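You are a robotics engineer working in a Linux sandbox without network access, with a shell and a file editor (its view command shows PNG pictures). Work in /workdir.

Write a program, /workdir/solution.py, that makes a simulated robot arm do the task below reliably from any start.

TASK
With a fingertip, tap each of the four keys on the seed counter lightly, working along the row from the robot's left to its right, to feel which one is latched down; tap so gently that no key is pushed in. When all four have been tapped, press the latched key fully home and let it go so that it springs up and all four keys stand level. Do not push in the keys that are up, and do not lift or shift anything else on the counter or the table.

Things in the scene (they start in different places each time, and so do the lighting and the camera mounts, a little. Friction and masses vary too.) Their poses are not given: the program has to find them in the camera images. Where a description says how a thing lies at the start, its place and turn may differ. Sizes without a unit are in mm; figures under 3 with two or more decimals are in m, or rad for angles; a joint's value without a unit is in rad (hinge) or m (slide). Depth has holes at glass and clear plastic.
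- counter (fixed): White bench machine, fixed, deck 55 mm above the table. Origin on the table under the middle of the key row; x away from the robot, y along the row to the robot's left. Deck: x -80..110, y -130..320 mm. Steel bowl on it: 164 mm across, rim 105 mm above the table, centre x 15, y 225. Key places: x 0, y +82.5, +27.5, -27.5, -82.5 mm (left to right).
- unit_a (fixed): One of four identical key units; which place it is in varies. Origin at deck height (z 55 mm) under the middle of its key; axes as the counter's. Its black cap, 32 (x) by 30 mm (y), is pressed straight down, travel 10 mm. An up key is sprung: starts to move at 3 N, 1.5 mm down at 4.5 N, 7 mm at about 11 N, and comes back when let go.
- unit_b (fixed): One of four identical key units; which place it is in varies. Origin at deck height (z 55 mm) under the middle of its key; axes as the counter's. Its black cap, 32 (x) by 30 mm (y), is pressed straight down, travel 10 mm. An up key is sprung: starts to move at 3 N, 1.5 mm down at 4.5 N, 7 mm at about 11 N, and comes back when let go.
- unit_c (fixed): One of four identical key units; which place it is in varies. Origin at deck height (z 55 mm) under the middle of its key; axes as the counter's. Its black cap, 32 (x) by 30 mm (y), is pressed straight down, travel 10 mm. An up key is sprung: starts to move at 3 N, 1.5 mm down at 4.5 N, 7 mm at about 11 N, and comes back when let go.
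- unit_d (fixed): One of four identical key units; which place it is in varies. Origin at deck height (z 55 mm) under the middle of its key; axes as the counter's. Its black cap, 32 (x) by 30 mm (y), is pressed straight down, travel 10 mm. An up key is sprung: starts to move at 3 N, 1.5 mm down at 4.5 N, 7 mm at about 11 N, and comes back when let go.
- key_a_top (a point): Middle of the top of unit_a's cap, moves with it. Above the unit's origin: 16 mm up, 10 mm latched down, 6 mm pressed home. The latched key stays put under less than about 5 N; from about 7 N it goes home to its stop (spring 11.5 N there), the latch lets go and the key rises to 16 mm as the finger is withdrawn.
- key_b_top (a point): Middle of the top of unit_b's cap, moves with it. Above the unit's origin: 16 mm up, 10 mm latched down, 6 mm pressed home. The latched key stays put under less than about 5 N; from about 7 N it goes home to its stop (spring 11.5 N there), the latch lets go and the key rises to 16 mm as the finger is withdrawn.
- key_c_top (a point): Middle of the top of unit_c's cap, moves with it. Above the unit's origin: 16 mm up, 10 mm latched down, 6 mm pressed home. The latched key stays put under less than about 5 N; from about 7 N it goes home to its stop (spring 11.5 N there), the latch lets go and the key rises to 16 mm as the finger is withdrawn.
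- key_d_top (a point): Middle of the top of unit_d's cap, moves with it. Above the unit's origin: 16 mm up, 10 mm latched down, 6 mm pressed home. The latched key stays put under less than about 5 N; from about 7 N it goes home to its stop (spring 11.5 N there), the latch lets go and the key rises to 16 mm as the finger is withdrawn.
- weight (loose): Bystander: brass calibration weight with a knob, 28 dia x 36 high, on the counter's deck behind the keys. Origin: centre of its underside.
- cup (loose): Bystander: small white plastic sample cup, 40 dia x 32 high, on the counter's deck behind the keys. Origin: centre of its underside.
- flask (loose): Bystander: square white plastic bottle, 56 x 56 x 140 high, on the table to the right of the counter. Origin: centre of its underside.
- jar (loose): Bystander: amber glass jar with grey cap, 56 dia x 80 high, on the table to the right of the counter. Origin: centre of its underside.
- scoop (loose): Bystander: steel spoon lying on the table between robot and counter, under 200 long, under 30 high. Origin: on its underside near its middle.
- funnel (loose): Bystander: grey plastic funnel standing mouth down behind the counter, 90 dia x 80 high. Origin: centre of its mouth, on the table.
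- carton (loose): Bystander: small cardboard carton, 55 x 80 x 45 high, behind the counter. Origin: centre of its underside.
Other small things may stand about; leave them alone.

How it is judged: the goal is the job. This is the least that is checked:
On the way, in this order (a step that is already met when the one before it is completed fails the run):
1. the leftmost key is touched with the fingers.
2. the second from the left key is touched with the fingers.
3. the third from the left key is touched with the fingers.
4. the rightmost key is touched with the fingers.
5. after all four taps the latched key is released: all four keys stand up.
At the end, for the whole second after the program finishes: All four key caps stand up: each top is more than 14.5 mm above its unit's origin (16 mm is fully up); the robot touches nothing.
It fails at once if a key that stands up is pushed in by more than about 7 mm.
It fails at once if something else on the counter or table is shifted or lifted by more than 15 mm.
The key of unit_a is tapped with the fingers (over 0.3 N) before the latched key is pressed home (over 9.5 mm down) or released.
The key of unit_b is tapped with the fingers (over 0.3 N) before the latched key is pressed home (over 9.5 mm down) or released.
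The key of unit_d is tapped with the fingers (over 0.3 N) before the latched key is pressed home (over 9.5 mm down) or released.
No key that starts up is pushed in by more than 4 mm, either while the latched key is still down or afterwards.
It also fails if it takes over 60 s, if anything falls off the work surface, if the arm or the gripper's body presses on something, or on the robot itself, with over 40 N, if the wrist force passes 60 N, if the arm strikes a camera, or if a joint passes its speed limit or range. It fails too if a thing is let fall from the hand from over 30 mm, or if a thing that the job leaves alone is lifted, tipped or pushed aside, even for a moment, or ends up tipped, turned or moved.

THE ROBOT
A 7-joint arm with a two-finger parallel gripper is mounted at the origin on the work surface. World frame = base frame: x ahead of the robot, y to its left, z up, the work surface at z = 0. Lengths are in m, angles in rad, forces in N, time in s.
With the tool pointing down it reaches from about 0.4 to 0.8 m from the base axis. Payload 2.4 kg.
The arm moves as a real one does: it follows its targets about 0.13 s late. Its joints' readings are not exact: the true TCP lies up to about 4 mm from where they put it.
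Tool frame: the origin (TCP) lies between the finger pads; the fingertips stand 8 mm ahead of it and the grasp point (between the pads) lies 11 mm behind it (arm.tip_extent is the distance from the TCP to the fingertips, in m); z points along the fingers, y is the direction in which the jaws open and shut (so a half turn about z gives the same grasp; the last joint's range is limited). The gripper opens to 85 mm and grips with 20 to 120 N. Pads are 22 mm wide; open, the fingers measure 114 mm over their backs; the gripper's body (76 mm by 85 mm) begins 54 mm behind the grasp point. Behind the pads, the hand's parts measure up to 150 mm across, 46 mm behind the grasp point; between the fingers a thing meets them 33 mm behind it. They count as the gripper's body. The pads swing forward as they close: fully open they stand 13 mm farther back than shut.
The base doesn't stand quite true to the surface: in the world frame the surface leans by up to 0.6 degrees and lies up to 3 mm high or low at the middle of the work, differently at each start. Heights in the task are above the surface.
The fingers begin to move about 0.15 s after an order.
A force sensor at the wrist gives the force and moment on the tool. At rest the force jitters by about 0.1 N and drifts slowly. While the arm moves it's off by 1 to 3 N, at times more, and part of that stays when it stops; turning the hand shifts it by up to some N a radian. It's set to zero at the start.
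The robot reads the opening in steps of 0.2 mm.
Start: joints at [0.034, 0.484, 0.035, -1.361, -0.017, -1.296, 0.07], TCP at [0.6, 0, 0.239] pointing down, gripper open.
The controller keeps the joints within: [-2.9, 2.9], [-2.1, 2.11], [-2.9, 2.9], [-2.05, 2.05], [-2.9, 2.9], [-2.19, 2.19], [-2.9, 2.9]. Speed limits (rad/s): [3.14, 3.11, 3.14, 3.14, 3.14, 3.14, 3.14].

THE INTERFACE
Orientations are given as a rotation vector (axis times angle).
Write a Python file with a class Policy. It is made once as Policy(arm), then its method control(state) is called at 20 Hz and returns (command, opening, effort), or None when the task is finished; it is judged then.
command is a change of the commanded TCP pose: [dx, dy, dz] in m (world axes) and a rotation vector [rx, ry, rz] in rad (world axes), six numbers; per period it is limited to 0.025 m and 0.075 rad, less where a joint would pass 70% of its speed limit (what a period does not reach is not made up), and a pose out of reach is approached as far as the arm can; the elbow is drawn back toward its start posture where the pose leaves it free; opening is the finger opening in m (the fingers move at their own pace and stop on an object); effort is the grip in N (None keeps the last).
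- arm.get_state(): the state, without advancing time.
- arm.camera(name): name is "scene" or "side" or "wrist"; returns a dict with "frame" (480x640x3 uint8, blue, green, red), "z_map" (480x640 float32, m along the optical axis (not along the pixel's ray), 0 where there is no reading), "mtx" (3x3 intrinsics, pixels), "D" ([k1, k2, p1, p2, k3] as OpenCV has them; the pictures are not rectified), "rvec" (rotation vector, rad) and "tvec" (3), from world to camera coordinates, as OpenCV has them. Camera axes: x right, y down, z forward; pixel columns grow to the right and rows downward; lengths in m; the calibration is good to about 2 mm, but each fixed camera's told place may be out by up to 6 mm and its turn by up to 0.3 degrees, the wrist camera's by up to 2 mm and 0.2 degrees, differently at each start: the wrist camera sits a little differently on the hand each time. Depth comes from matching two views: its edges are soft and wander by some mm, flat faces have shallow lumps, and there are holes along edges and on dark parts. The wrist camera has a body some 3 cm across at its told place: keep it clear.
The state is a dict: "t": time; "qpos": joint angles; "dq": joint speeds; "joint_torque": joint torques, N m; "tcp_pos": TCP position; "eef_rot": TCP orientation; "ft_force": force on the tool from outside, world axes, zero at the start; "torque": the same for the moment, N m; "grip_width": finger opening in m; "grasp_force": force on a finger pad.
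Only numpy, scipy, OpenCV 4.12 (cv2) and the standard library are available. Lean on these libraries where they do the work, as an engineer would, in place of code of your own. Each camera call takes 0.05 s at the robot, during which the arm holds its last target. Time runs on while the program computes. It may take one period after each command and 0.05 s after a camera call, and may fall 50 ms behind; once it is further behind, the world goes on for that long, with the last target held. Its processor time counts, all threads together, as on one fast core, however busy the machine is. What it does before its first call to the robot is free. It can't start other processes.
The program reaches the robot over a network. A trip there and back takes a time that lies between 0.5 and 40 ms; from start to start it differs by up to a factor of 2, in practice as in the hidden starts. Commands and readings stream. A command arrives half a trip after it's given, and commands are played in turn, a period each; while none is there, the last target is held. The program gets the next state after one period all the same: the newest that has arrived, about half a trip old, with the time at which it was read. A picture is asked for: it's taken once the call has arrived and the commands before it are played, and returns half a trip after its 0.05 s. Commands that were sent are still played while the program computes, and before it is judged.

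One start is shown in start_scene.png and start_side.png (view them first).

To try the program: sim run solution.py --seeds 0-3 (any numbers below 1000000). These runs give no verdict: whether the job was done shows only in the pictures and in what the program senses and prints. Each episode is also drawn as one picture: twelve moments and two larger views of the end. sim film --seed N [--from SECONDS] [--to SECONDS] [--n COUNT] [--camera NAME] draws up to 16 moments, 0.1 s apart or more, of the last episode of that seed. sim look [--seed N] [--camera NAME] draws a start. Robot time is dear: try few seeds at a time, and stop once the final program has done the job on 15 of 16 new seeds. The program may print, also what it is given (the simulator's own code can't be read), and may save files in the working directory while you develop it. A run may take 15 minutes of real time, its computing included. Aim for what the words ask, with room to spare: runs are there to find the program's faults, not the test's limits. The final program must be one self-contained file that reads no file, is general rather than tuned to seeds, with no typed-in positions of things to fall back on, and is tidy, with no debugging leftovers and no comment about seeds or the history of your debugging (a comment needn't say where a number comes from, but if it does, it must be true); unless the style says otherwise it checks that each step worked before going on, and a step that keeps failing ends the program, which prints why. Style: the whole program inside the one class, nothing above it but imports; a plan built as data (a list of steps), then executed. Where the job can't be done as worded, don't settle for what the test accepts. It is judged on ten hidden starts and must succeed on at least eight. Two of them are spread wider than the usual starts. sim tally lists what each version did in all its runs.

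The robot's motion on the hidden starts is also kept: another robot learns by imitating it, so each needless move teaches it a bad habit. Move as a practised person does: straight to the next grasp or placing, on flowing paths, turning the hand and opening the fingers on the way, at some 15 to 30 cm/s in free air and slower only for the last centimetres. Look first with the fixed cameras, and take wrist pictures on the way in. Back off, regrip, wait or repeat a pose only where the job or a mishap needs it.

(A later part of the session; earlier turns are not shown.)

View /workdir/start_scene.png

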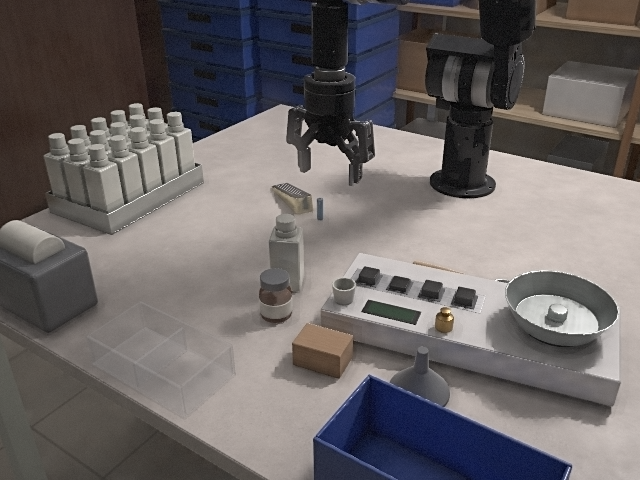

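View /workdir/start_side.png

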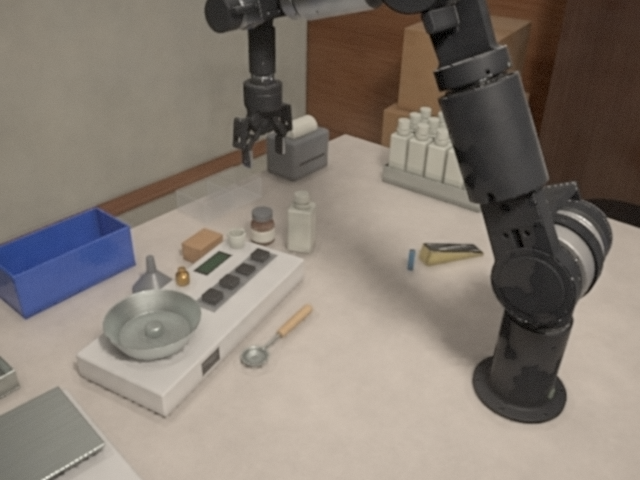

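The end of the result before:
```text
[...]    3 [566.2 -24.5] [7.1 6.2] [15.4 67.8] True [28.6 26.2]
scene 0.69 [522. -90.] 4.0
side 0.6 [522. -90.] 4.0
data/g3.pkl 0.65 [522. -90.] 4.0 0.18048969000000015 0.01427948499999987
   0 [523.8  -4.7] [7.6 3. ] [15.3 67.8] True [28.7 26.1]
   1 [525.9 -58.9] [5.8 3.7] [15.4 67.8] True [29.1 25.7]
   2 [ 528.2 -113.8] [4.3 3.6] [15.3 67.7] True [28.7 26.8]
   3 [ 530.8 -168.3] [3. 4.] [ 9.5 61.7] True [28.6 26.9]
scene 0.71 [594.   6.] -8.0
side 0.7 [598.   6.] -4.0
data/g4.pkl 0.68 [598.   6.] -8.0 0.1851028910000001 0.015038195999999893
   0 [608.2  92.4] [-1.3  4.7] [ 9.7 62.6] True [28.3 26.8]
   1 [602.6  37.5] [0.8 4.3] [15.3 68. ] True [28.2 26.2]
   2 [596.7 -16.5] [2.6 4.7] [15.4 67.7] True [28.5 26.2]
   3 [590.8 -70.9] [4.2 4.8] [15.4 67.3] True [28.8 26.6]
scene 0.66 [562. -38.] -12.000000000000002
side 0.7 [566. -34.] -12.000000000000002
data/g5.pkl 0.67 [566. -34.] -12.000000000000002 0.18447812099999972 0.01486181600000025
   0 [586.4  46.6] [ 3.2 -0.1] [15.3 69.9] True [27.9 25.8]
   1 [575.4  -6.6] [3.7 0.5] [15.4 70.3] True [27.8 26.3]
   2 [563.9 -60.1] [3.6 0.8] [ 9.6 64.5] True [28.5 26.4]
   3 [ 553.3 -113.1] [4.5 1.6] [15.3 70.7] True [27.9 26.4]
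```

```bash
cd /workdir; cat > exp_tail.py <<'E'

    def step_to(self, pos, turn=None):
        turn = self.turn if turn is None else turn
        cmd = np.r_[pos - self.pos, 0, 0, turn - self.turn]
        self.pos, self.turn = np.array(pos), turn
        s=self.state
        self.log.append(np.r_[s['t'], self.pos, s['tcp_pos'], s['ft_force'], s['grip_width'], self.phase, s['torque']])
        return cmd, 0.0, 40.0
    def go(self, goal, T, turn=None, v1=0, shots=()):
        turn = self.turn if turn is None else turn
        n=int(round(T/.05)); 
        c=BPoly.from_derivatives([0,T],[[np.r_[self.pos,self.turn],np.zeros(4),np.zeros(4)],[np.r_[goal,turn],np.array([0,0,v1,0]),np.zeros(4)]])
        for i in range(1,n+1):
            if i in shots:
                sh=self.arm.camera('wrist'); self.shots.append(sh)
                print(i,{k:(np.round(np.r_[c_['xy'],c_['top'],c_['rise']]*1e3,1).tolist(),bool(c_['whole'])) for k,c_ in self.measure_caps(sh).items()})
            p=c(i*.05); yield self.step_to(p[:3],p[3])
    def execute(self):
        import pickle,os
        self.log=[];self.phase=0;self.shots=[]
        s,self.centre,self.yaw=self.match_row([self.arm.camera(n) for n in('scene','side')])
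        caps=self.measure_caps(self.arm.camera('wrist'))
        print({k:np.round(np.r_[c_['xy'],c_['top'],c_['rise']]*1e3,1).tolist() for k,c_ in caps.items()})
        for k,v in enumerate((0.004,0.008,0.004,0.008)):
            self.phase=10*k
            g=np.r_[caps[k]['xy'],caps[k]['top']+.008+.007]
            if k==0: yield from self.go(g,1.3,self.yaw,-v,shots=(10,17))
            else: yield from self.go(g,.6,None,-v)
            self.phase+=1
            F=[]
            for i in range(90):
                F.append(self.state['ft_force'][2])
                if i>10 and F[-1]-np.median(F[-10:-3])>.8: break
                yield self.step_to(self.pos-self.UP*v*.05)
            self.phase+=1
            for i in range(4): yield self.step_to(self.pos+self.UP*.003)
            for i in range(4): yield self.step_to(self.pos)
        k=min(caps,key=lambda k:caps[k]['rise']); self.phase=50
        yield from self.go(np.r_[caps[k]['xy'],caps[k]['top']+.008+.012],.9,None,-.008)
        self.phase=51; f0=self.state['ft_force'][2]
        for i in range(100):
            if self.state['ft_force'][2]-f0>17: break
            yield self.step_to(self.pos-self.UP*.008*.05)
        self.phase=52
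        for i in range(30): yield self.step_to(self.pos+self.UP*.001)
        yield from self.go(self.pos+self.UP*.05,.6)
        for i in range(4): yield self.step_to(self.pos)
        sh=self.arm.camera('wrist'); self.shots.append(sh)
        print({k:np.round(np.r_[c_['xy'],c_['top'],c_['rise']]*1e3,1).tolist() for k,c_ in self.measure_caps(sh).items()})
        n=len([f for f in os.listdir('data') if f[0]=='e'])
        pickle.dump((np.array(self.log),self.shots),open(f'data/e{n}.pkl','wb'))
E
head -n -3 solution.py > exp.py; cat exp_tail.py >> exp.py; sim run exp.py --seeds 0-1; python3 -c "import matplotlib"; ls pics
```

```text
seed 0: ran (17.87 s, 0.17 s of it while the program computed)
  peaks (forces smoothed over 0.04 s; joint_speed as a share of its limit): {'wrist_N': 18.17, 'joint_speed': 0.18}
  printed:
    {0: [574.0, 94.8, 72.5, 15.3], 1: [561.0, 42.2, 66.3, 9.6], 2: [548.0, -11.3, 71.8, 15.4], 3: [535.1, -63.7, 71.4, 15.3]}
    10 {0: ([573.9, 95.1, 72.5, 15.3], True), 1: ([561.0, 42.3, 66.4, 9.7], True), 2: ([548.2, -10.8, 72.0, 15.6], True), 3: ([535.0, -64.4, 71.4, 15.4], True)}
    17 {0: ([574.0, 95.5, 72.7, 15.4], True), 1: ([560.8, 42.3, 66.4, 9.7], True), 2: ([547.9, -10.7, 71.9, 15.4], True), 3: ([535.0, -63.6, 71.5, 15.4], True)}
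    {0: [573.7, 95.1, 72.9, 15.4], 1: [560.8, 42.4, 72.6, 15.6], 2: [547.6, -10.4, 72.2, 15.5], 3: [534.9, -63.8, 71.8, 15.4]}
seed 1: ran (17.42 s, 0.19 s of it while the program computed)
  peaks (forces smoothed over 0.04 s; joint_speed as a share of its limit): {'wrist_N': 18.11, 'joint_speed': 0.18}
  printed:
    {0: [530.8, 135.0, 67.6, 15.2], 1: [541.9, 81.4, 61.9, 9.6], 2: [554.5, 28.6, 67.7, 15.3], 3: [566.4, -24.2, 67.7, 15.3]}
    10 {0: ([529.2, 135.5, 67.7, 15.2], True), 1: ([541.8, 81.6, 62.1, 9.7], True), 2: ([554.4, 28.8, 67.8, 15.3], True), 3: ([566.2, -24.8, 67.9, 15.4], True)}
    17 {0: ([528.9, 135.8, 68.2, 15.4], True), 1: ([543.5, 83.2, 62.3, 9.7], False), 2: ([553.6, 29.5, 68.2, 15.4], True), 3: ([566.1, -23.5, 68.2, 15.4], True)}
    {0: [528.9, 135.8, 68.4, 15.5], 1: [541.1, 82.9, 68.4, 15.6], 2: [553.5, 29.8, 68.3, 15.4], 3: [565.6, -23.5, 68.4, 15.5]}
seed 0 drawn, picture: /workdir/pics/film_8_0.png
seed 1 drawn, picture: /workdir/pics/film_8_1.png
2 run
film_8_0.png
film_8_1.png
Traceback (most recent call last):
  File "<string>", line 1, in <module>
    import matplotlib
ModuleNotFoundError: No module named 'matplotlib'
```

```bash
cd /workdir; ls data; python3 -c "
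import pickle,numpy as np
L,_=pickle.load(open('data/e0.pkl','rb'))
for r in L: print('%5.2f ph%2d cmd %6.1f | err %5.1f %5.1f z %6.2f e %5.2f| F %5.2f %5.2f %5.2f w %.1f'%(r[0],r[11],r[3]*1e3,*(r[4:6]-r[1:3])*1e3,r[6]*1e3,(r[6]-r[3])*1e3,*r[7:10],r[10]*1e3))
"
```

View /workdir/pics/film_8_0.png

```text
e0.pkl
e1.pkl
g0.pkl
g1.pkl
g2.pkl
g3.pkl
g4.pkl
g5.pkl
 0.00 ph 0 cmd  239.1 | err   0.0  -0.1 z 239.22 e  0.08| F  0.00  0.00  0.00 w 85.4
 0.44 ph 0 cmd  238.6 | err   0.3  -0.5 z 239.25 e  0.66| F -0.05 -0.04 -0.04 w 85.4
 0.49 ph 0 cmd  237.2 | err   0.9  -1.7 z 239.25 e  2.02| F -0.02 -0.05 -0.07 w 85.4
 0.54 ph 0 cmd  234.8 | err   2.0  -3.8 z 239.27 e  4.46| F  0.02  0.14 -0.00 w 85.4
 0.59 ph 0 cmd  231.1 | err   3.8  -7.0 z 239.33 e  8.18| F -0.06 -0.23 -0.01 w 82.1
 0.64 ph 0 cmd  226.2 | err   6.3 -10.7 z 238.91 e 12.73| F  0.32 -0.26  0.20 w 75.5
 0.69 ph 0 cmd  219.9 | err   8.6 -14.8 z 237.25 e 17.34| F  0.35 -0.18 -0.05 w 68.7
 0.74 ph 0 cmd  212.4 | err  10.5 -18.9 z 234.17 e 21.78| F  0.15  0.14 -0.24 w 61.5
 0.79 ph 0 cmd  203.7 | err  12.3 -22.9 z 229.75 e 26.01| F  0.21 -0.26  0.56 w 54.1
 0.84 ph 0 cmd  194.1 | err  13.9 -26.6 z 224.10 e 29.98| F -0.01 -0.32  0.85 w 46.6
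 0.97 ph 0 cmd  183.8 | err   9.9 -21.4 z 207.48 e 23.72| F  0.04  1.17 -1.33 w 27.0
 1.02 ph 0 cmd  172.9 | err  12.9 -27.2 z 203.60 e 30.72| F -0.11 -0.90  0.84 w 18.8
 1.07 ph 0 cmd  161.7 | err  17.2 -32.5 z 198.91 e 37.19| F  0.02 -1.07  1.35 w 11.1
 1.12 ph 0 cmd  150.5 | err  19.5 -35.5 z 191.37 e 40.82| F  0.04 -0.95  0.32 w 3.3
 1.17 ph 0 cmd  139.6 | err  19.8 -36.4 z 181.95 e 42.32| F -0.82 -0.92 -0.82 w 0.2
 1.22 ph 0 cmd  129.2 | err  19.2 -36.0 z 171.45 e 42.24| F  0.07  0.22  0.07 w 0.0
 1.27 ph 0 cmd  119.5 | err  18.3 -34.5 z 160.48 e 40.96| F  0.49  0.83  0.37 w 0.0
 1.38 ph 0 cmd  110.8 | err  10.4 -21.1 z 136.72 e 25.95| F  0.40  2.19 -0.96 w 0.0
 1.43 ph 0 cmd  103.1 | err  11.0 -22.9 z 131.08 e 27.95| F  1.06  0.98 -1.00 w 0.0
 1.48 ph 0 cmd   96.7 | err  12.9 -23.6 z 125.80 e 29.08| F  1.16 -0.06  1.40 w 0.0
 1.53 ph 0 cmd   91.6 | err  12.8 -21.9 z 118.90 e 27.30| F  0.23  0.56  0.71 w 0.0
 1.58 ph 0 cmd   87.8 | err  10.7 -18.5 z 111.07 e 23.30| F -0.12  1.31 -1.06 w 0.0
 1.63 ph 0 cmd   85.2 | err   8.0 -14.4 z 103.58 e 18.42| F -0.66  1.25 -1.08 w 0.0
 1.68 ph 0 cmd   83.6 | err   5.6 -10.3 z  97.22 e 13.61| F -0.41  0.69 -0.46 w 0.0
 1.73 ph 0 cmd   82.9 | err   3.5  -6.6 z  92.17 e  9.29| F -0.20  1.02 -0.76 w 0.0
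 1.78 ph 0 cmd   82.6 | err   2.0  -3.5 z  88.42 e  5.82| F -0.56  0.86 -0.07 w 0.0
 1.83 ph 1 cmd   82.4 | err   1.0  -1.2 z  85.86 e  3.46| F -0.11  0.62  0.44 w 0.0
 1.88 ph 1 cmd   82.2 | err   0.5   0.3 z  84.33 e  2.14| F -0.12  0.86  0.33 w 0.0
 1.93 ph 1 cmd   82.0 | err   0.4   0.9 z  83.59 e  1.59| F  0.55  0.47 -0.07 w 0.0
 1.98 ph 1 cmd   81.8 | err   0.6   0.6 z  83.28 e  1.49| F  0.25  0.35  0.37 w 0.0
 2.03 ph 1 cmd   81.6 | err   0.7   0.1 z  83.06 e  1.47| F  0.41  0.39  0.31 w 0.0
 2.08 ph 1 cmd   81.4 | err   0.6  -0.2 z  82.82 e  1.42| F  0.46  0.37  0.06 w 0.0
 2.13 ph 1 cmd   81.2 | err   0.5  -0.4 z  82.53 e  1.33| F -0.00  0.36  0.06 w 0.0
 2.18 ph 1 cmd   81.0 | err   0.4  -0.4 z  82.21 e  1.21| F  0.22  0.35 -0.19 w 0.0
 2.23 ph 1 cmd   80.8 | err   0.3  -0.4 z  81.88 e  1.08| F  0.57  0.23 -0.15 w 0.0
 2.28 ph 1 cmd   80.6 | err   0.1  -0.4 z  81.55 e  0.95| F  0.44  0.39  0.19 w 0.0
 2.33 ph 1 cmd   80.4 | err   0.0  -0.4 z  81.23 e  0.84| F  0.14  0.29  0.09 w 0.0
 2.38 ph 1 cmd   80.2 | err  -0.1  -0.3 z  80.94 e  0.74| F  0.29  0.47 -0.03 w 0.0
 2.43 ph 1 cmd   80.0 | err  -0.2  -0.3 z  80.65 e  0.65| F  0.03  0.30  0.02 w 0.0
 2.48 ph 1 cmd   79.8 | err  -0.3  -0.3 z  80.38 e  0.58| F  0.22  0.52 -0.18 w 0.0
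 2.53 ph 1 cmd   79.6 | err  -0.4  -0.3 z  80.11 e  0.52| F  0.02  0.63  0.02 w 0.0
 2.58 ph 1 cmd   79.4 | err  -0.5  -0.3 z  79.86 e  0.46| F  0.16  0.60 -0.03 w 0.0
 2.63 ph 1 cmd   79.2 | err  -0.6  -0.3 z  79.60 e  0.41| F  0.16  0.47  0.03 w 0.0
 2.68 ph 1 cmd   79.0 | err  -0.7  -0.3 z  79.35 e  0.36| F  0.14  0.26  0.04 w 0.0
 2.73 ph 1 cmd   78.8 | err  -0.6  -0.3 z  79.19 e  0.40| F -0.05  0.41 -0.05 w 0.0
 2.78 ph 1 cmd   78.6 | err  -0.5  -0.2 z  79.09 e  0.49| F  0.10  0.55  0.19 w 0.0
 2.83 ph 1 cmd   78.4 | err  -0.3  -0.2 z  78.98 e  0.59| F  0.15  0.53 -0.06 w 0.0
 2.88 ph 1 cmd   78.2 | err  -0.2  -0.1 z  78.84 e  0.64| F -0.06  0.51  0.03 w 0.0
 2.93 ph 1 cmd   78.0 | err  -0.1  -0.1 z  78.67 e  0.68| F -0.13  0.39  0.13 w 0.0
 2.98 ph 1 cmd   77.8 | err  -0.1  -0.1 z  78.49 e  0.70| F -0.15  0.42 -0.02 w 0.0
 3.03 ph 1 cmd   77.6 | err  -0.1  -0.1 z  78.31 e  0.71| F  0.19  0.45  0.11 w 0.0
 3.08 ph 1 cmd   77.4 | err  -0.1  -0.1 z  78.12 e  0.72| F  0.05  0.35  0.04 w 0.0
 3.13 ph 1 cmd   77.2 | err  -0.0  -0.1 z  77.93 e  0.74| F -0.11  0.44  0.25 w 0.0
 3.18 ph 1 cmd   77.0 | err  -0.0  -0.1 z  77.74 e  0.75| F  0.10  0.48  0.10 w 0.0
 3.23 ph 1 cmd   76.8 | err  -0.0  -0.1 z  77.55 e  0.75| F  0.27  0.45 -0.08 w 0.0
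 3.28 ph 1 cmd   76.6 | err  -0.0  -0.1 z  77.35 e  0.76| F  0.23  0.48  0.01 w 0.0
 3.33 ph 1 cmd   76.4 | err   0.0  -0.1 z  77.16 e  0.76| F -0.03  0.39 -0.03 w 0.0
 3.38 ph 1 cmd   76.2 | err   0.0  -0.1 z  76.96 e  0.77| F  0.04  0.27  0.04 w 0.0
 3.43 ph 1 cmd   76.0 | err   0.0  -0.1 z  76.76 e  0.77| F  0.07  0.42  0.26 w 0.0
 3.48 ph 1 cmd   75.8 | err   0.0  -0.1 z  76.57 e  0.77| F  0.22  0.49  0.16 w 0.0
 3.53 ph 2 cmd   78.8 | err   0.0  -0.1 z  76.39 e -2.40| F -0.34  0.60  2.21 w 0.0
 3.58 ph 2 cmd   81.8 | err   0.0  -0.1 z  76.32 e -5.47| F -0.42  0.56  2.33 w 0.0
 3.63 ph 2 cmd   84.8 | err   0.0  -0.1 z  76.37 e -8.43| F -1.05  0.23  2.21 w 0.0
 3.68 ph 2 cmd   87.8 | err  -0.0  -0.1 z  76.81 e -10.98| F  0.13  0.45 -0.99 w 0.0
 3.73 ph 2 cmd   87.8 | err  -0.3  -0.1 z  78.47 e -9.33| F  0.40  0.59 -0.87 w 0.0
 3.78 ph 2 cmd   87.8 | err  -0.3  -0.1 z  81.23 e -6.57| F  0.44  0.86 -0.35 w 0.0
 3.83 ph 2 cmd   87.8 | err   0.0  -0.1 z  84.39 e -3.41| F  0.03  0.42 -0.19 w 0.0
 3.88 ph 2 cmd   87.8 | err   0.6   0.1 z  86.72 e -1.08| F  0.15  0.18  0.35 w 0.0
 3.93 ph10 cmd   87.7 | err   0.7   0.4 z  87.79 e  0.04| F  0.07  0.38  0.02 w 0.0
 3.98 ph10 cmd   87.5 | err   0.1   2.0 z  87.99 e  0.52| F  0.09  0.40  0.06 w 0.0
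 4.03 ph10 cmd   86.8 | err  -0.8   5.6 z  88.01 e  1.16| F  0.15  0.41 -0.04 w 0.0
 4.08 ph10 cmd   85.9 | err  -2.0  11.1 z  88.02 e  2.16| F  0.18  0.49 -0.07 w 0.0
 4.13 ph10 cmd   84.6 | err  -3.5  17.9 z  88.05 e  3.48| F  0.21  1.01 -0.11 w 0.0
 4.18 ph10 cmd   83.1 | err  -4.9  24.4 z  88.01 e  4.92| F -0.04  1.07  0.13 w 0.0
 4.23 ph10 cmd   81.6 | err  -5.5  28.8 z  87.63 e  6.07| F  0.24  0.90 -0.32 w 0.0
 4.28 ph10 cmd   80.1 | err  -5.2  30.2 z  86.80 e  6.68| F  0.20  1.41 -0.06 w 0.0
 4.33 ph10 cmd   78.9 | err  -4.5  28.3 z  85.52 e  6.62| F -0.03  0.34  0.91 w 0.0
 4.38 ph10 cmd   78.0 | err  -3.7  23.3 z  83.82 e  5.86| F  0.27  0.93  0.85 w 0.0
 4.43 ph10 cmd   77.3 | err  -2.7  16.5 z  81.99 e  4.66| F  0.33 -0.31  0.34 w 0.0
 4.48 ph10 cmd   76.9 | err  -1.6   9.4 z  80.30 e  3.42| F  0.35 -0.05  0.20 w 0.0
 4.53 ph11 cmd   76.5 | err  -0.7   3.9 z  78.93 e  2.45| F  0.71 -0.31  0.03 w 0.0
 4.58 ph11 cmd   76.1 | err  -0.2   0.6 z  77.92 e  1.84| F  0.53 -0.66  0.38 w 0.0
 4.63 ph11 cmd   75.7 | err   0.1  -0.7 z  77.24 e  1.56| F  0.68 -0.14  0.09 w 0.0
 4.68 ph11 cmd   75.3 | err   0.2  -0.8 z  76.78 e  1.50| F  0.22  0.13 -0.00 w 0.0
 4.73 ph11 cmd   74.9 | err   0.2  -0.7 z  76.42 e  1.54| F  0.21  0.32  0.20 w 0.0
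 4.78 ph11 cmd   74.5 | err   0.2  -0.6 z  76.08 e  1.60| F  0.19  0.44  0.07 w 0.0
 4.83 ph11 cmd   74.1 | err   0.2  -0.6 z  75.72 e  1.64| F  0.23  0.48  0.34 w 0.0
 4.88 ph11 cmd   73.7 | err   0.2  -0.6 z  75.34 e  1.66| F  0.28  0.20  0.32 w 0.0
 4.93 ph11 cmd   73.3 | err   0.2  -0.5 z  74.93 e  1.65| F  0.05  0.23  0.25 w 0.0
 4.98 ph11 cmd   72.9 | err   0.1  -0.4 z  74.51 e  1.63| F -0.00 -0.15  0.40 w 0.0
 5.03 ph11 cmd   72.5 | err   0.1  -0.3 z  74.08 e  1.60| F  0.17  0.13  0.37 w 0.0
 5.08 ph11 cmd   72.1 | err   0.1  -0.2 z  73.66 e  1.57| F  0.02  0.48  0.22 w 0.0
 5.13 ph11 cmd   71.7 | err   0.1  -0.1 z  73.24 e  1.56| F  0.47  0.43  0.42 w 0.0
 5.18 ph11 cmd   71.3 | err   0.0  -0.1 z  72.82 e  1.54| F  0.22  0.44  0.53 w 0.0
 5.23 ph11 cmd   70.9 | err   0.0  -0.0 z  72.41 e  1.53| F  0.36  0.83  0.28 w 0.0
 5.28 ph11 cmd   70.5 | err   0.0  -0.0 z  72.01 e  1.53| F  0.15  0.43  0.12 w 0.0
 5.33 ph11 cmd   70.1 | err   0.0  -0.0 z  71.60 e  1.52| F  0.05  0.50  0.24 w 0.0
 5.38 ph11 cmd   69.7 | err   0.0  -0.0 z  71.20 e  1.52| F  0.11  0.29  0.17 w 0.0
 5.43 ph11 cmd   69.3 | err   0.0  -0.0 z  70.80 e  1.51| F  0.26  0.19  0.16 w 0.0
 5.48 ph12 cmd   72.3 | err   0.0  -0.0 z  70.40 e -1.88| F -0.04  0.43  1.84 w 0.0
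 5.53 ph12 cmd   75.3 | err   0.0  -0.0 z  70.20 e -5.08| F -0.39  0.63  5.04 w 0.0
 5.58 ph12 cmd   78.3 | err   0.0  -0.0 z  70.15 e -8.13| F -0.55  0.63  5.13 w 0.0
 5.63 ph12 cmd   81.3 | err  -0.0  -0.0 z  70.45 e -10.83| F  2.24  1.06  1.61 w 0.0
 5.68 ph12 cmd   81.3 | err  -1.2  -0.3 z  71.57 e -9.71| F -0.02  0.44 -0.54 w 0.0
 5.73 ph12 cmd   81.3 | err  -1.8  -0.4 z  73.92 e -7.36| F -0.26  0.82 -0.26 w 0.0
 5.78 ph12 cmd   81.3 | err  -1.4  -0.4 z  77.02 e -4.26| F  0.23  0.31 -0.18 w 0.0
 5.83 ph12 cmd   81.3 | err  -0.5  -0.2 z  79.50 e -1.78| F  0.40  0.29  0.34 w 0.0
 5.88 ph20 cmd   81.3 | err  -0.0   0.1 z  80.78 e -0.51| F  0.09  0.36  0.03 w 0.0
 5.93 ph20 cmd   81.4 | err  -0.4   1.8 z  81.14 e -0.22| F  0.06  0.44 -0.01 w 0.0
 5.98 ph20 cmd   81.5 | err  -1.4   5.4 z  81.14 e -0.38| F -0.38  0.30 -0.14 w 0.0
 6.03 ph20 cmd   81.8 | err  -2.8  10.9 z  81.15 e -0.62| F -0.21  0.13 -0.05 w 0.0
 6.08 ph20 cmd   82.1 | err  -4.4  17.7 z  81.29 e -0.77| F  0.27  0.72  0.05 w 0.0
 6.13 ph20 cmd   82.4 | err  -5.7  24.1 z  81.62 e -0.76| F  0.14  1.53 -0.39 w 0.0
 6.18 ph20 cmd   82.7 | err  -6.5  28.3 z  82.17 e -0.50| F -0.02  1.36  0.18 w 0.0
 6.23 ph20 cmd   82.9 | err  -6.6  29.6 z  82.68 e -0.22| F -0.34  1.97  0.23 w 0.0
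 6.28 ph20 cmd   83.0 | err  -6.0  27.6 z  83.05 e  0.03| F  0.21  0.71 -0.03 w 0.0
 6.33 ph20 cmd   83.0 | err  -4.9  22.7 z  83.27 e  0.24| F -0.13  0.21 -0.79 w 0.0
 6.38 ph20 cmd   82.9 | err  -3.5  16.1 z  83.37 e  0.46| F -0.26  0.23 -0.17 w 0.0
 6.43 ph20 cmd   82.7 | err  -2.0   9.2 z  83.38 e  0.65| F  0.86  0.33  0.20 w 0.0
 6.48 ph21 cmd   82.5 | err  -0.9   3.8 z  83.28 e  0.75| F  0.55 -0.74 -0.57 w 0.0
 6.53 ph21 cmd   82.3 | err  -0.2   0.5 z  83.10 e  0.77| F  0.49 -0.21 -0.01 w 0.0
 6.58 ph21 cmd   82.1 | err  -0.0  -0.9 z  82.88 e  0.75| F  0.26  0.14  0.10 w 0.0
 6.63 ph21 cmd   81.9 | err  -0.0  -1.1 z  82.66 e  0.73| F  0.41  0.27 -0.05 w 0.0
 6.68 ph21 cmd   81.7 | err  -0.1  -1.1 z  82.53 e  0.80| F  0.17  0.49  0.04 w 0.0
 6.73 ph21 cmd   81.5 | err  -0.1  -1.1 z  82.43 e  0.90| F  0.20  0.42  0.20 w 0.0
 6.78 ph21 cmd   81.3 | err  -0.2  -1.1 z  82.31 e  0.98| F  0.18  0.44  0.05 w 0.0
 6.83 ph21 cmd   81.1 | err  -0.2  -1.1 z  82.16 e  1.03| F  0.23  0.59 -0.13 w 0.0
 6.88 ph21 cmd   80.9 | err  -0.1  -1.1 z  82.00 e  1.07| F  0.41  0.56  0.05 w 0.0
 6.93 ph21 cmd   80.7 | err   0.1  -0.9 z  81.82 e  1.09| F  0.19  0.58  0.03 w 0.0
 6.98 ph21 cmd   80.5 | err   0.2  -0.8 z  81.64 e  1.11| F  0.43  0.47  0.11 w 0.0
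 7.03 ph21 cmd   80.3 | err   0.3  -0.6 z  81.47 e  1.14| F  0.58  0.42  0.12 w 0.0
 7.08 ph21 cmd   80.1 | err   0.4  -0.5 z  81.30 e  1.17| F  0.40  0.29  0.25 w 0.0
 7.13 ph21 cmd   79.9 | err   0.5  -0.4 z  81.14 e  1.21| F  0.20  0.42  0.32 w 0.0
 7.18 ph21 cmd   79.7 | err   0.6  -0.4 z  80.97 e  1.24| F  0.04  0.29 -0.05 w 0.0
 7.23 ph21 cmd   79.5 | err   0.7  -0.3 z  80.80 e  1.27| F  0.32  0.09  0.05 w 0.0
 7.28 ph21 cmd   79.3 | err   0.6  -0.3 z  80.53 e  1.20| F  0.25 -0.03  0.04 w 0.0
 7.33 ph21 cmd   79.1 | err   0.4  -0.3 z  80.22 e  1.09| F -0.01  0.18  0.22 w 0.0
 7.38 ph21 cmd   78.9 | err   0.3  -0.3 z  79.93 e  1.00| F  0.00  0.06  0.27 w 0.0
 7.43 ph21 cmd   78.7 | err   0.2  -0.3 z  79.68 e  0.95| F  0.15  0.13  0.31 w 0.0
 7.48 ph21 cmd   78.5 | err   0.2  -0.3 z  79.43 e  0.90| F -0.02  0.27  0.20 w 0.0
 7.53 ph21 cmd   78.3 | err   0.1  -0.3 z  79.21 e  0.88| F -0.08  0.19  0.05 w 0.0
 7.58 ph21 cmd   78.1 | err   0.1  -0.3 z  78.99 e  0.86| F -0.08  0.22  0.25 w 0.0
 7.63 ph21 cmd   77.9 | err   0.1  -0.3 z  78.78 e  0.85| F  0.06  0.29  0.12 w 0.0
 7.68 ph21 cmd   77.7 | err   0.1  -0.3 z  78.57 e  0.84| F  0.19 -0.04  0.28 w 0.0
 7.73 ph21 cmd   77.5 | err   0.1  -0.3 z  78.36 e  0.83| F  0.18  0.21  0.43 w 0.0
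 7.78 ph21 cmd   77.3 | err   0.0  -0.3 z  78.16 e  0.83| F  0.22  0.03  0.43 w 0.0
 7.83 ph21 cmd   77.1 | err   0.0  -0.3 z  77.95 e  0.82| F  0.10  0.32  0.41 w 0.0
 7.88 ph21 cmd   76.9 | err   0.0  -0.2 z  77.74 e  0.81| F  0.31  0.16  0.23 w 0.0
 7.93 ph21 cmd   76.7 | err   0.0  -0.1 z  77.52 e  0.79| F  0.26  0.06  0.36 w 0.0
 7.98 ph21 cmd   76.5 | err   0.0  -0.0 z  77.31 e  0.78| F  0.34  0.06  0.47 w 0.0
 8.03 ph21 cmd   76.3 | err   0.0  -0.0 z  77.10 e  0.77| F  0.31  0.15  0.31 w 0.0
 8.08 ph21 cmd   76.1 | err   0.0  -0.0 z  76.90 e  0.77| F  0.28  0.17  0.48 w 0.0
 8.13 ph21 cmd   75.9 | err   0.0  -0.0 z  76.70 e  0.77| F  0.40  0.24  0.39 w 0.0
 8.18 ph21 cmd   75.7 | err   0.0  -0.0 z  76.50 e  0.77| F  0.48  0.20  0.34 w 0.0
 8.23 ph21 cmd   75.5 | err   0.0  -0.0 z  76.30 e  0.77| F  0.32  0.44  0.18 w 0.0
 8.28 ph22 cmd   78.5 | err   0.0  -0.0 z  76.18 e -2.35| F -0.21  0.40  2.73 w 0.0
 8.33 ph22 cmd   81.5 | err   0.0  -0.0 z  76.09 e -5.44| F -0.51  0.23  2.80 w 0.0
 8.38 ph22 cmd   84.5 | err   0.0  -0.0 z  76.08 e -8.45| F -0.59  0.25  2.97 w 0.0
 8.43 ph22 cmd   87.5 | err  -0.1   0.0 z  76.36 e -11.17| F  0.87  0.46  0.36 w 0.0
 8.48 ph22 cmd   87.5 | err  -1.3  -0.0 z  77.60 e -9.93| F  0.24  0.44 -0.59 w 0.0
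 8.53 ph22 cmd   87.5 | err  -1.8   0.0 z  80.09 e -7.44| F -0.46  0.36 -0.45 w 0.0
 8.58 ph22 cmd   87.5 | err  -1.3   0.2 z  83.27 e -4.26| F  0.13  0.68 -0.12 w 0.0
 8.63 ph22 cmd   87.5 | err  -0.4   0.4 z  85.78 e -1.75| F  0.11  0.63  0.49 w 0.0
 8.68 ph30 cmd   87.5 | err   0.0   0.8 z  87.05 e -0.46| F  0.32  0.21  0.01 w 0.0
 8.73 ph30 cmd   87.4 | err  -0.3   2.4 z  87.39 e -0.03| F  0.29  0.16 -0.08 w 0.0
 8.78 ph30 cmd   87.2 | err  -1.3   5.9 z  87.38 e  0.17| F  0.13  0.33 -0.21 w 0.0
 8.83 ph30 cmd   86.9 | err  -2.7  11.6 z  87.38 e  0.50| F -0.00  0.23 -0.12 w 0.0
 8.88 ph30 cmd   86.4 | err  -4.1  18.3 z  87.54 e  1.12| F -0.18  0.62 -0.23 w 0.0
 8.93 ph30 cmd   85.9 | err  -5.2  24.4 z  87.86 e  1.98| F -0.56  1.27 -0.74 w 0.0
 8.98 ph30 cmd   85.3 | err  -5.8  28.6 z  87.93 e  2.65| F -0.05  0.90 -0.03 w 0.0
 9.03 ph30 cmd   84.7 | err  -5.9  30.1 z  87.63 e  2.95| F  0.00  0.73 -0.31 w 0.0
 9.08 ph30 cmd   84.1 | err  -5.5  28.3 z  87.04 e  2.93| F  0.44  0.25 -0.10 w 0.0
 9.13 ph30 cmd   83.6 | err  -4.5  23.5 z  86.28 e  2.69| F -0.09  0.59  0.60 w 0.0
 9.18 ph30 cmd   83.1 | err  -3.3  16.6 z  85.47 e  2.34| F  0.43  0.38  0.30 w 0.0
 9.23 ph30 cmd   82.7 | err  -2.0   9.6 z  84.67 e  1.95| F  0.83 -0.32  0.40 w 0.0
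 9.28 ph31 cmd   82.3 | err  -1.0   4.0 z  83.93 e  1.61| F  0.59 -0.19  0.20 w 0.0
 9.33 ph31 cmd   81.9 | err  -0.5   0.7 z  83.30 e  1.38| F  0.25 -0.41  0.22 w 0.0
 9.38 ph31 cmd   81.5 | err  -0.4  -0.9 z  82.81 e  1.29| F -0.19 -0.22 -0.05 w 0.0
 9.43 ph31 cmd   81.1 | err  -0.5  -1.3 z  82.48 e  1.35| F  0.19  0.16 -0.09 w 0.0
 9.48 ph31 cmd   80.7 | err  -0.5  -1.3 z  82.30 e  1.57| F  0.13  0.46 -0.05 w 0.0
 9.53 ph31 cmd   80.3 | err  -0.3  -1.3 z  82.14 e  1.81| F  0.01  0.41  0.02 w 0.0
 9.58 ph31 cmd   79.9 | err  -0.0  -1.3 z  81.93 e  2.01| F  0.13  0.53  0.33 w 0.0
 9.63 ph31 cmd   79.5 | err   0.2  -1.3 z  81.67 e  2.15| F  0.09  0.33  0.17 w 0.0
 9.68 ph31 cmd   79.1 | err   0.5  -1.1 z  81.35 e  2.23| F  0.42  0.28  0.20 w 0.0
 9.73 ph31 cmd   78.7 | err   0.7  -0.8 z  80.99 e  2.27| F  0.42  0.39  0.47 w 0.0
 9.78 ph31 cmd   78.3 | err   0.7  -0.5 z  80.52 e  2.19| F  0.05  0.12  0.55 w 0.0
 9.83 ph31 cmd   77.9 | err   0.6  -0.3 z  79.95 e  2.03| F  0.13  0.19  0.30 w 0.0
 9.88 ph31 cmd   77.5 | err   0.4  -0.2 z  79.39 e  1.86| F -0.00  0.16  0.08 w 0.0
 9.93 ph31 cmd   77.1 | err   0.3  -0.0 z  78.86 e  1.74| F  0.07  0.34 -0.05 w 0.0
 9.98 ph31 cmd   76.7 | err   0.2   0.1 z  78.39 e  1.66| F  0.06  0.30 -0.18 w 0.0
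10.03 ph31 cmd   76.3 | err   0.1   0.2 z  77.94 e  1.62| F  0.18  0.14 -0.04 w 0.0
10.08 ph31 cmd   75.9 | err   0.1   0.2 z  77.52 e  1.60| F  0.53  0.10  0.15 w 0.0
10.13 ph31 cmd   75.5 | err   0.1   0.2 z  77.11 e  1.58| F  0.34  0.10  0.28 w 0.0
10.18 ph31 cmd   75.1 | err   0.1   0.2 z  76.69 e  1.56| F  0.43  0.33  0.49 w 0.0
10.23 ph31 cmd   74.7 | err   0.1   0.3 z  76.28 e  1.55| F  0.39  0.07  0.41 w 0.0
10.28 ph32 cmd   77.7 | err   0.1   0.3 z  75.95 e -1.78| F  0.15  0.07  2.66 w 0.0
10.33 ph32 cmd   80.7 | err   0.1   0.3 z  75.68 e -5.04| F -0.30  0.07  2.80 w 0.0
10.38 ph32 cmd   83.7 | err   0.1   0.3 z  75.56 e -8.16| F -0.14 -0.03  2.96 w 0.0
10.43 ph32 cmd   86.7 | err   0.0   0.3 z  75.82 e -10.90| F  1.94  0.02  2.52 w 0.0
10.48 ph32 cmd   86.7 | err  -0.9   0.4 z  77.02 e -9.71| F  1.06  0.17 -0.23 w 0.0
10.53 ph32 cmd   86.7 | err  -1.8   0.5 z  79.33 e -7.39| F -0.21  0.16 -0.89 w 0.0
10.58 ph32 cmd   86.7 | err  -1.4   0.5 z  82.38 e -4.34| F  0.32  0.67 -0.12 w 0.0
10.63 ph32 cmd   86.7 | err  -0.6   0.5 z  84.86 e -1.86| F  0.51  0.19 -0.20 w 0.0
10.68 ph50 cmd   86.7 | err   0.0   0.2 z  86.18 e -0.54| F  0.13 -0.13  0.36 w 0.0
10.73 ph50 cmd   86.7 | err   0.3  -1.0 z  86.56 e -0.14| F  0.25  0.12 -0.04 w 0.0
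10.78 ph50 cmd   86.6 | err   0.7  -3.7 z  86.56 e -0.09| F  0.22  0.27 -0.23 w 0.0
10.83 ph50 cmd   86.6 | err   1.7  -7.9 z  86.55 e -0.01| F  0.18  0.37 -0.12 w 0.0
10.88 ph50 cmd   86.4 | err   3.2 -13.9 z  86.57 e  0.15| F  0.33 -0.27 -0.31 w 0.0
10.93 ph50 cmd   86.2 | err   5.1 -20.7 z  86.83 e  0.59| F  0.62 -0.39  0.24 w 0.0
10.98 ph50 cmd   86.0 | err   6.6 -27.3 z  86.95 e  0.94| F  0.61 -0.82  0.61 w 0.0
11.03 ph50 cmd   85.7 | err   7.8 -32.9 z  86.81 e  1.07| F -0.06 -1.04  0.71 w 0.0
11.08 ph50 cmd   85.4 | err   8.6 -37.1 z  86.54 e  1.11| F -0.79 -0.89  1.11 w 0.0
11.13 ph50 cmd   85.1 | err   9.0 -39.5 z  86.27 e  1.19| F  0.19 -0.25 -0.33 w 0.0
11.18 ph50 cmd   84.7 | err   9.1 -40.0 z  86.03 e  1.32| F -0.07  0.06  0.38 w 0.0
11.23 ph50 cmd   84.3 | err   8.9 -38.6 z  85.81 e  1.49| F  0.25  0.80  0.46 w 0.0
11.28 ph50 cmd   83.9 | err   8.3 -35.5 z  85.57 e  1.65| F  0.34  0.96  0.30 w 0.0
11.33 ph50 cmd   83.5 | err   7.3 -30.9 z  85.28 e  1.77| F  0.09  1.72  0.23 w 0.0
11.38 ph50 cmd   83.1 | err   5.9 -25.0 z  84.94 e  1.85| F  0.11  0.50  0.61 w 0.0
11.43 ph50 cmd   82.7 | err   4.4 -18.4 z  84.58 e  1.89| F -0.47 -0.08 -0.86 w 0.0
11.48 ph50 cmd   82.3 | err   2.9 -11.9 z  84.18 e  1.90| F  0.05  0.98 -0.49 w 0.0
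11.53 ph50 cmd   81.9 | err   1.7  -6.4 z  83.75 e  1.86| F  0.05  0.06  0.01 w 0.0
11.58 ph51 cmd   81.5 | err   0.8  -2.6 z  83.30 e  1.82| F -0.19  0.97 -0.15 w 0.0
11.63 ph51 cmd   81.1 | err   0.4  -0.5 z  83.02 e  1.94| F -0.31  0.42 -0.13 w 0.0
11.68 ph51 cmd   80.7 | err   0.3   0.3 z  82.86 e  2.18| F -0.08 -0.04 -0.23 w 0.0
11.73 ph51 cmd   80.3 | err   0.4   0.5 z  82.75 e  2.47| F  0.26 -0.04 -0.10 w 0.0
11.78 ph51 cmd   79.9 | err   0.5   0.5 z  82.44 e  2.56| F  0.32  0.06 -0.19 w 0.0
11.83 ph51 cmd   79.5 | err   0.5   0.5 z  81.94 e  2.46| F  0.14 -0.18  0.30 w 0.0
11.88 ph51 cmd   79.1 | err   0.4   0.5 z  81.33 e  2.25| F  0.05  0.15  0.18 w 0.0
11.93 ph51 cmd   78.7 | err   0.3   0.4 z  80.71 e  2.03| F  0.43 -0.01  0.22 w 0.0
11.98 ph51 cmd   78.3 | err   0.3   0.0 z  80.16 e  1.87| F  0.45 -0.29  0.01 w 0.0
12.03 ph51 cmd   77.9 | err   0.3  -0.3 z  79.65 e  1.77| F  0.57 -0.10  0.16 w 0.0
12.08 ph51 cmd   77.5 | err   0.3  -0.6 z  79.18 e  1.70| F  0.47 -0.02 -0.14 w 0.0
12.13 ph51 cmd   77.1 | err   0.2  -0.7 z  78.74 e  1.66| F  0.28  0.10  0.03 w 0.0
12.18 ph51 cmd   76.7 | err   0.2  -0.6 z  78.30 e  1.62| F  0.28  0.13  0.16 w 0.0
12.23 ph51 cmd   76.3 | err   0.2  -0.5 z  77.87 e  1.59| F  0.08  0.51  0.25 w 0.0
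12.28 ph51 cmd   75.9 | err   0.1  -0.4 z  77.45 e  1.56| F  0.20  0.23  0.19 w 0.0
12.33 ph51 cmd   75.5 | err   0.1  -0.3 z  77.03 e  1.55| F  0.40 -0.07  0.26 w 0.0
12.38 ph51 cmd   75.1 | err   0.1  -0.2 z  76.62 e  1.54| F  0.25  0.08  0.10 w 0.0
12.43 ph51 cmd   74.7 | err   0.1  -0.2 z  76.22 e  1.53| F  0.12 -0.08  0.45 w 0.0
12.48 ph51 cmd   74.3 | err   0.1  -0.1 z  75.81 e  1.53| F -0.05  0.29  0.52 w 0.0
12.53 ph51 cmd   73.9 | err   0.0  -0.1 z  75.41 e  1.52| F  0.06  0.22  0.59 w 0.0
12.58 ph51 cmd   73.5 | err   0.0  -0.1 z  75.00 e  1.52| F  0.25  0.51  0.40 w 0.0
12.63 ph51 cmd   73.1 | err   0.0  -0.1 z  74.60 e  1.52| F  0.07  0.43  0.71 w 0.0
12.68 ph51 cmd   72.7 | err   0.0  -0.1 z  74.20 e  1.52| F  0.04  0.42  0.70 w 0.0
12.73 ph51 cmd   72.3 | err   0.0  -0.1 z  73.80 e  1.51| F -0.01  0.23  0.73 w 0.0
12.78 ph51 cmd   71.9 | err   0.0  -0.1 z  73.40 e  1.51| F -0.16  0.31  0.45 w 0.0
12.83 ph51 cmd   71.5 | err   0.0  -0.1 z  72.99 e  1.51| F  0.21  0.29  0.30 w 0.0
12.88 ph51 cmd   71.1 | err   0.0  -0.1 z  72.59 e  1.51| F  0.29  0.31  0.29 w 0.0
12.93 ph51 cmd   70.7 | err   0.0  -0.1 z  72.19 e  1.51| F  0.43  0.44  0.32 w 0.0
12.98 ph51 cmd   70.3 | err   0.0  -0.1 z  71.79 e  1.51| F  0.43  0.01  0.28 w 0.0
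13.03 ph51 cmd   69.9 | err   0.0  -0.1 z  71.39 e  1.51| F  0.19  0.16  0.52 w 0.0
13.08 ph51 cmd   69.5 | err   0.0  -0.1 z  70.99 e  1.51| F  0.17  0.47  0.26 w 0.0
13.13 ph51 cmd   69.1 | err   0.0  -0.1 z  70.59 e  1.51| F  0.29  0.34  0.58 w 0.0
13.18 ph51 cmd   68.7 | err   0.0  -0.1 z  70.31 e  1.63| F -0.65  0.52  5.03 w 0.0
13.23 ph51 cmd   68.3 | err   0.0  -0.1 z  70.12 e  1.84| F -1.08  0.30  5.18 w 0.0
13.28 ph51 cmd   67.9 | err   0.1  -0.1 z  69.88 e  2.00| F -1.28  0.58  5.38 w 0.0
13.33 ph51 cmd   67.5 | err   0.0  -0.1 z  69.48 e  2.00| F -1.26  0.50  5.61 w 0.0
13.38 ph51 cmd   67.1 | err   0.0  -0.1 z  69.04 e  1.96| F -1.34  0.54  5.85 w 0.0
13.43 ph51 cmd   66.7 | err   0.0  -0.1 z  68.64 e  1.96| F -1.48  0.40  6.20 w 0.0
13.48 ph51 cmd   66.3 | err   0.0  -0.1 z  68.26 e  1.98| F -1.58  0.35  6.42 w 0.0
13.53 ph51 cmd   65.9 | err   0.0  -0.1 z  67.88 e  1.99| F -1.54  0.55  6.50 w 0.0
13.58 ph51 cmd   65.5 | err   0.0  -0.1 z  67.49 e  2.01| F -1.80  0.35  6.36 w 0.0
13.63 ph51 cmd   65.1 | err   0.0  -0.1 z  67.08 e  2.00| F -1.48  0.26  5.88 w 0.0
13.68 ph51 cmd   64.7 | err   0.0  -0.1 z  66.63 e  1.95| F -1.00  0.24  4.33 w 0.0
13.73 ph52 cmd   65.7 | err   0.0  -0.1 z  66.44 e  0.76| F -5.22  0.90 20.27 w 0.0
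13.78 ph52 cmd   66.7 | err   0.0  -0.1 z  66.43 e -0.25| F -4.19  1.19 18.25 w 0.0
13.83 ph52 cmd   67.7 | err   0.0  -0.1 z  66.43 e -1.25| F -3.57  1.09 17.78 w 0.0
13.88 ph52 cmd   68.7 | err   0.0  -0.1 z  66.43 e -2.25| F -3.43  1.26 17.70 w 0.0
13.93 ph52 cmd   69.7 | err   0.0  -0.1 z  66.52 e -3.16| F -2.97  1.45 16.40 w 0.0
13.98 ph52 cmd   70.7 | err  -0.0  -0.1 z  66.89 e -3.79| F -1.31  1.54 14.50 w 0.0
14.03 ph52 cmd   71.7 | err  -0.0  -0.1 z  67.54 e -4.15| F -0.64  0.87 12.49 w 0.0
14.08 ph52 cmd   72.7 | err  -0.0  -0.1 z  68.35 e -4.33| F -0.12  1.10 11.28 w 0.0
14.13 ph52 cmd   73.7 | err   0.0  -0.1 z  69.21 e -4.47| F -0.04  1.01  9.91 w 0.0
14.18 ph52 cmd   74.7 | err   0.0  -0.1 z  70.08 e -4.60| F  0.98  0.79  9.21 w 0.0
14.23 ph52 cmd   75.7 | err   0.0  -0.1 z  70.96 e -4.72| F  0.65  0.91  8.23 w 0.0
14.28 ph52 cmd   76.7 | err   0.0  -0.1 z  71.84 e -4.84| F  0.65  0.90  6.99 w 0.0
14.33 ph52 cmd   77.7 | err   0.0  -0.1 z  72.72 e -4.96| F  0.97  0.70  6.01 w 0.0
14.38 ph52 cmd   78.7 | err   0.0  -0.1 z  73.61 e -5.07| F  1.22  0.70  4.97 w 0.0
14.43 ph52 cmd   79.7 | err   0.0  -0.1 z  74.50 e -5.19| F  1.78  1.00  3.62 w 0.0
14.48 ph52 cmd   80.7 | err   0.0  -0.1 z  75.49 e -5.20| F  2.15  1.05  2.42 w 0.0
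14.53 ph52 cmd   81.7 | err  -0.2  -0.1 z  76.55 e -5.13| F  0.31  0.69 -0.07 w 0.0
14.58 ph52 cmd   82.7 | err  -1.1  -0.3 z  77.42 e -5.26| F -0.05  0.67 -0.25 w 0.0
14.63 ph52 cmd   83.7 | err  -1.3  -0.3 z  78.39 e -5.29| F  0.28  0.51 -0.25 w 0.0
14.68 ph52 cmd   84.7 | err  -1.2  -0.3 z  79.61 e -5.07| F  0.31  0.29 -0.15 w 0.0
14.73 ph52 cmd   85.7 | err  -0.9  -0.3 z  80.93 e -4.75| F  0.08  0.25  0.04 w 0.0
14.78 ph52 cmd   86.7 | err  -0.6  -0.2 z  82.25 e -4.44| F  0.45  0.00 -0.18 w 0.0
14.83 ph52 cmd   87.7 | err  -0.4  -0.2 z  83.49 e -4.20| F  0.34  0.42 -0.05 w 0.0
14.88 ph52 cmd   88.7 | err  -0.3  -0.1 z  84.65 e -4.03| F  0.36  0.33  0.23 w 0.0
14.93 ph52 cmd   89.7 | err  -0.2  -0.1 z  85.77 e -3.92| F -0.11  0.35 -0.09 w 0.0
14.98 ph52 cmd   90.7 | err  -0.2  -0.1 z  86.84 e -3.84| F  0.30 -0.00  0.13 w 0.0
15.03 ph52 cmd   91.7 | err  -0.1  -0.1 z  87.90 e -3.79| F  0.32 -0.25 -0.14 w 0.0
15.08 ph52 cmd   92.7 | err  -0.1  -0.1 z  88.93 e -3.75| F  0.33 -0.09 -0.01 w 0.0
15.13 ph52 cmd   93.7 | err  -0.1  -0.1 z  89.97 e -3.72| F  0.08 -0.17  0.07 w 0.0
15.18 ph52 cmd   94.7 | err  -0.0  -0.1 z  90.99 e -3.69| F  0.18  0.04 -0.41 w 0.0
15.23 ph52 cmd   94.9 | err  -0.0  -0.1 z  92.00 e -2.93| F  0.04  0.33 -0.51 w 0.0
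15.28 ph52 cmd   96.5 | err  -0.0  -0.1 z  93.02 e -3.44| F  0.10  0.59 -0.52 w 0.0
15.33 ph52 cmd   99.9 | err   0.0  -0.1 z  93.98 e -5.88| F  0.25  0.05 -0.41 w 0.0
15.38 ph52 cmd  105.2 | err   0.1  -0.1 z  94.78 e -10.40| F  0.65 -0.12 -0.09 w 0.0
15.43 ph52 cmd  112.0 | err  -0.2  -0.1 z  95.82 e -16.20| F  0.17 -0.00 -0.06 w 0.0
15.48 ph52 cmd  119.7 | err  -0.5  -0.1 z  97.89 e -21.79| F  0.17 -0.20 -0.49 w 0.0
15.53 ph52 cmd  127.4 | err  -0.8  -0.2 z 101.65 e -25.70| F -0.09  0.66 -0.90 w 0.0
15.58 ph52 cmd  134.2 | err  -0.8  -0.1 z 107.26 e -26.93| F -0.33 -0.12 -1.34 w 0.0
15.63 ph52 cmd  139.5 | err  -0.5   0.0 z 114.36 e -25.15| F -0.26 -0.09 -0.71 w 0.0
15.68 ph52 cmd  142.9 | err  -0.1   0.2 z 122.17 e -20.73| F -0.06  0.80 -1.14 w 0.0
15.73 ph52 cmd  144.4 | err   0.4   0.4 z 129.76 e -14.67| F  0.09  1.07 -0.63 w 0.0
15.78 ph52 cmd  144.7 | err   0.7   0.5 z 136.29 e -8.39| F  0.38  0.39 -0.46 w 0.0
15.83 ph52 cmd  144.7 | err   0.9   0.5 z 141.15 e -3.53| F  0.25 -0.06  0.39 w 0.0
15.88 ph52 cmd  144.7 | err   1.0   0.4 z 144.01 e -0.67| F  0.05  0.18  0.60 w 0.0
15.93 ph52 cmd  144.7 | err   0.7   0.3 z 145.09 e  0.41| F  0.13  0.43  0.44 w 0.0
15.98 ph52 cmd  144.7 | err   0.3   0.2 z 145.12 e  0.44| F -0.13  0.10 -0.33 w 0.0
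```

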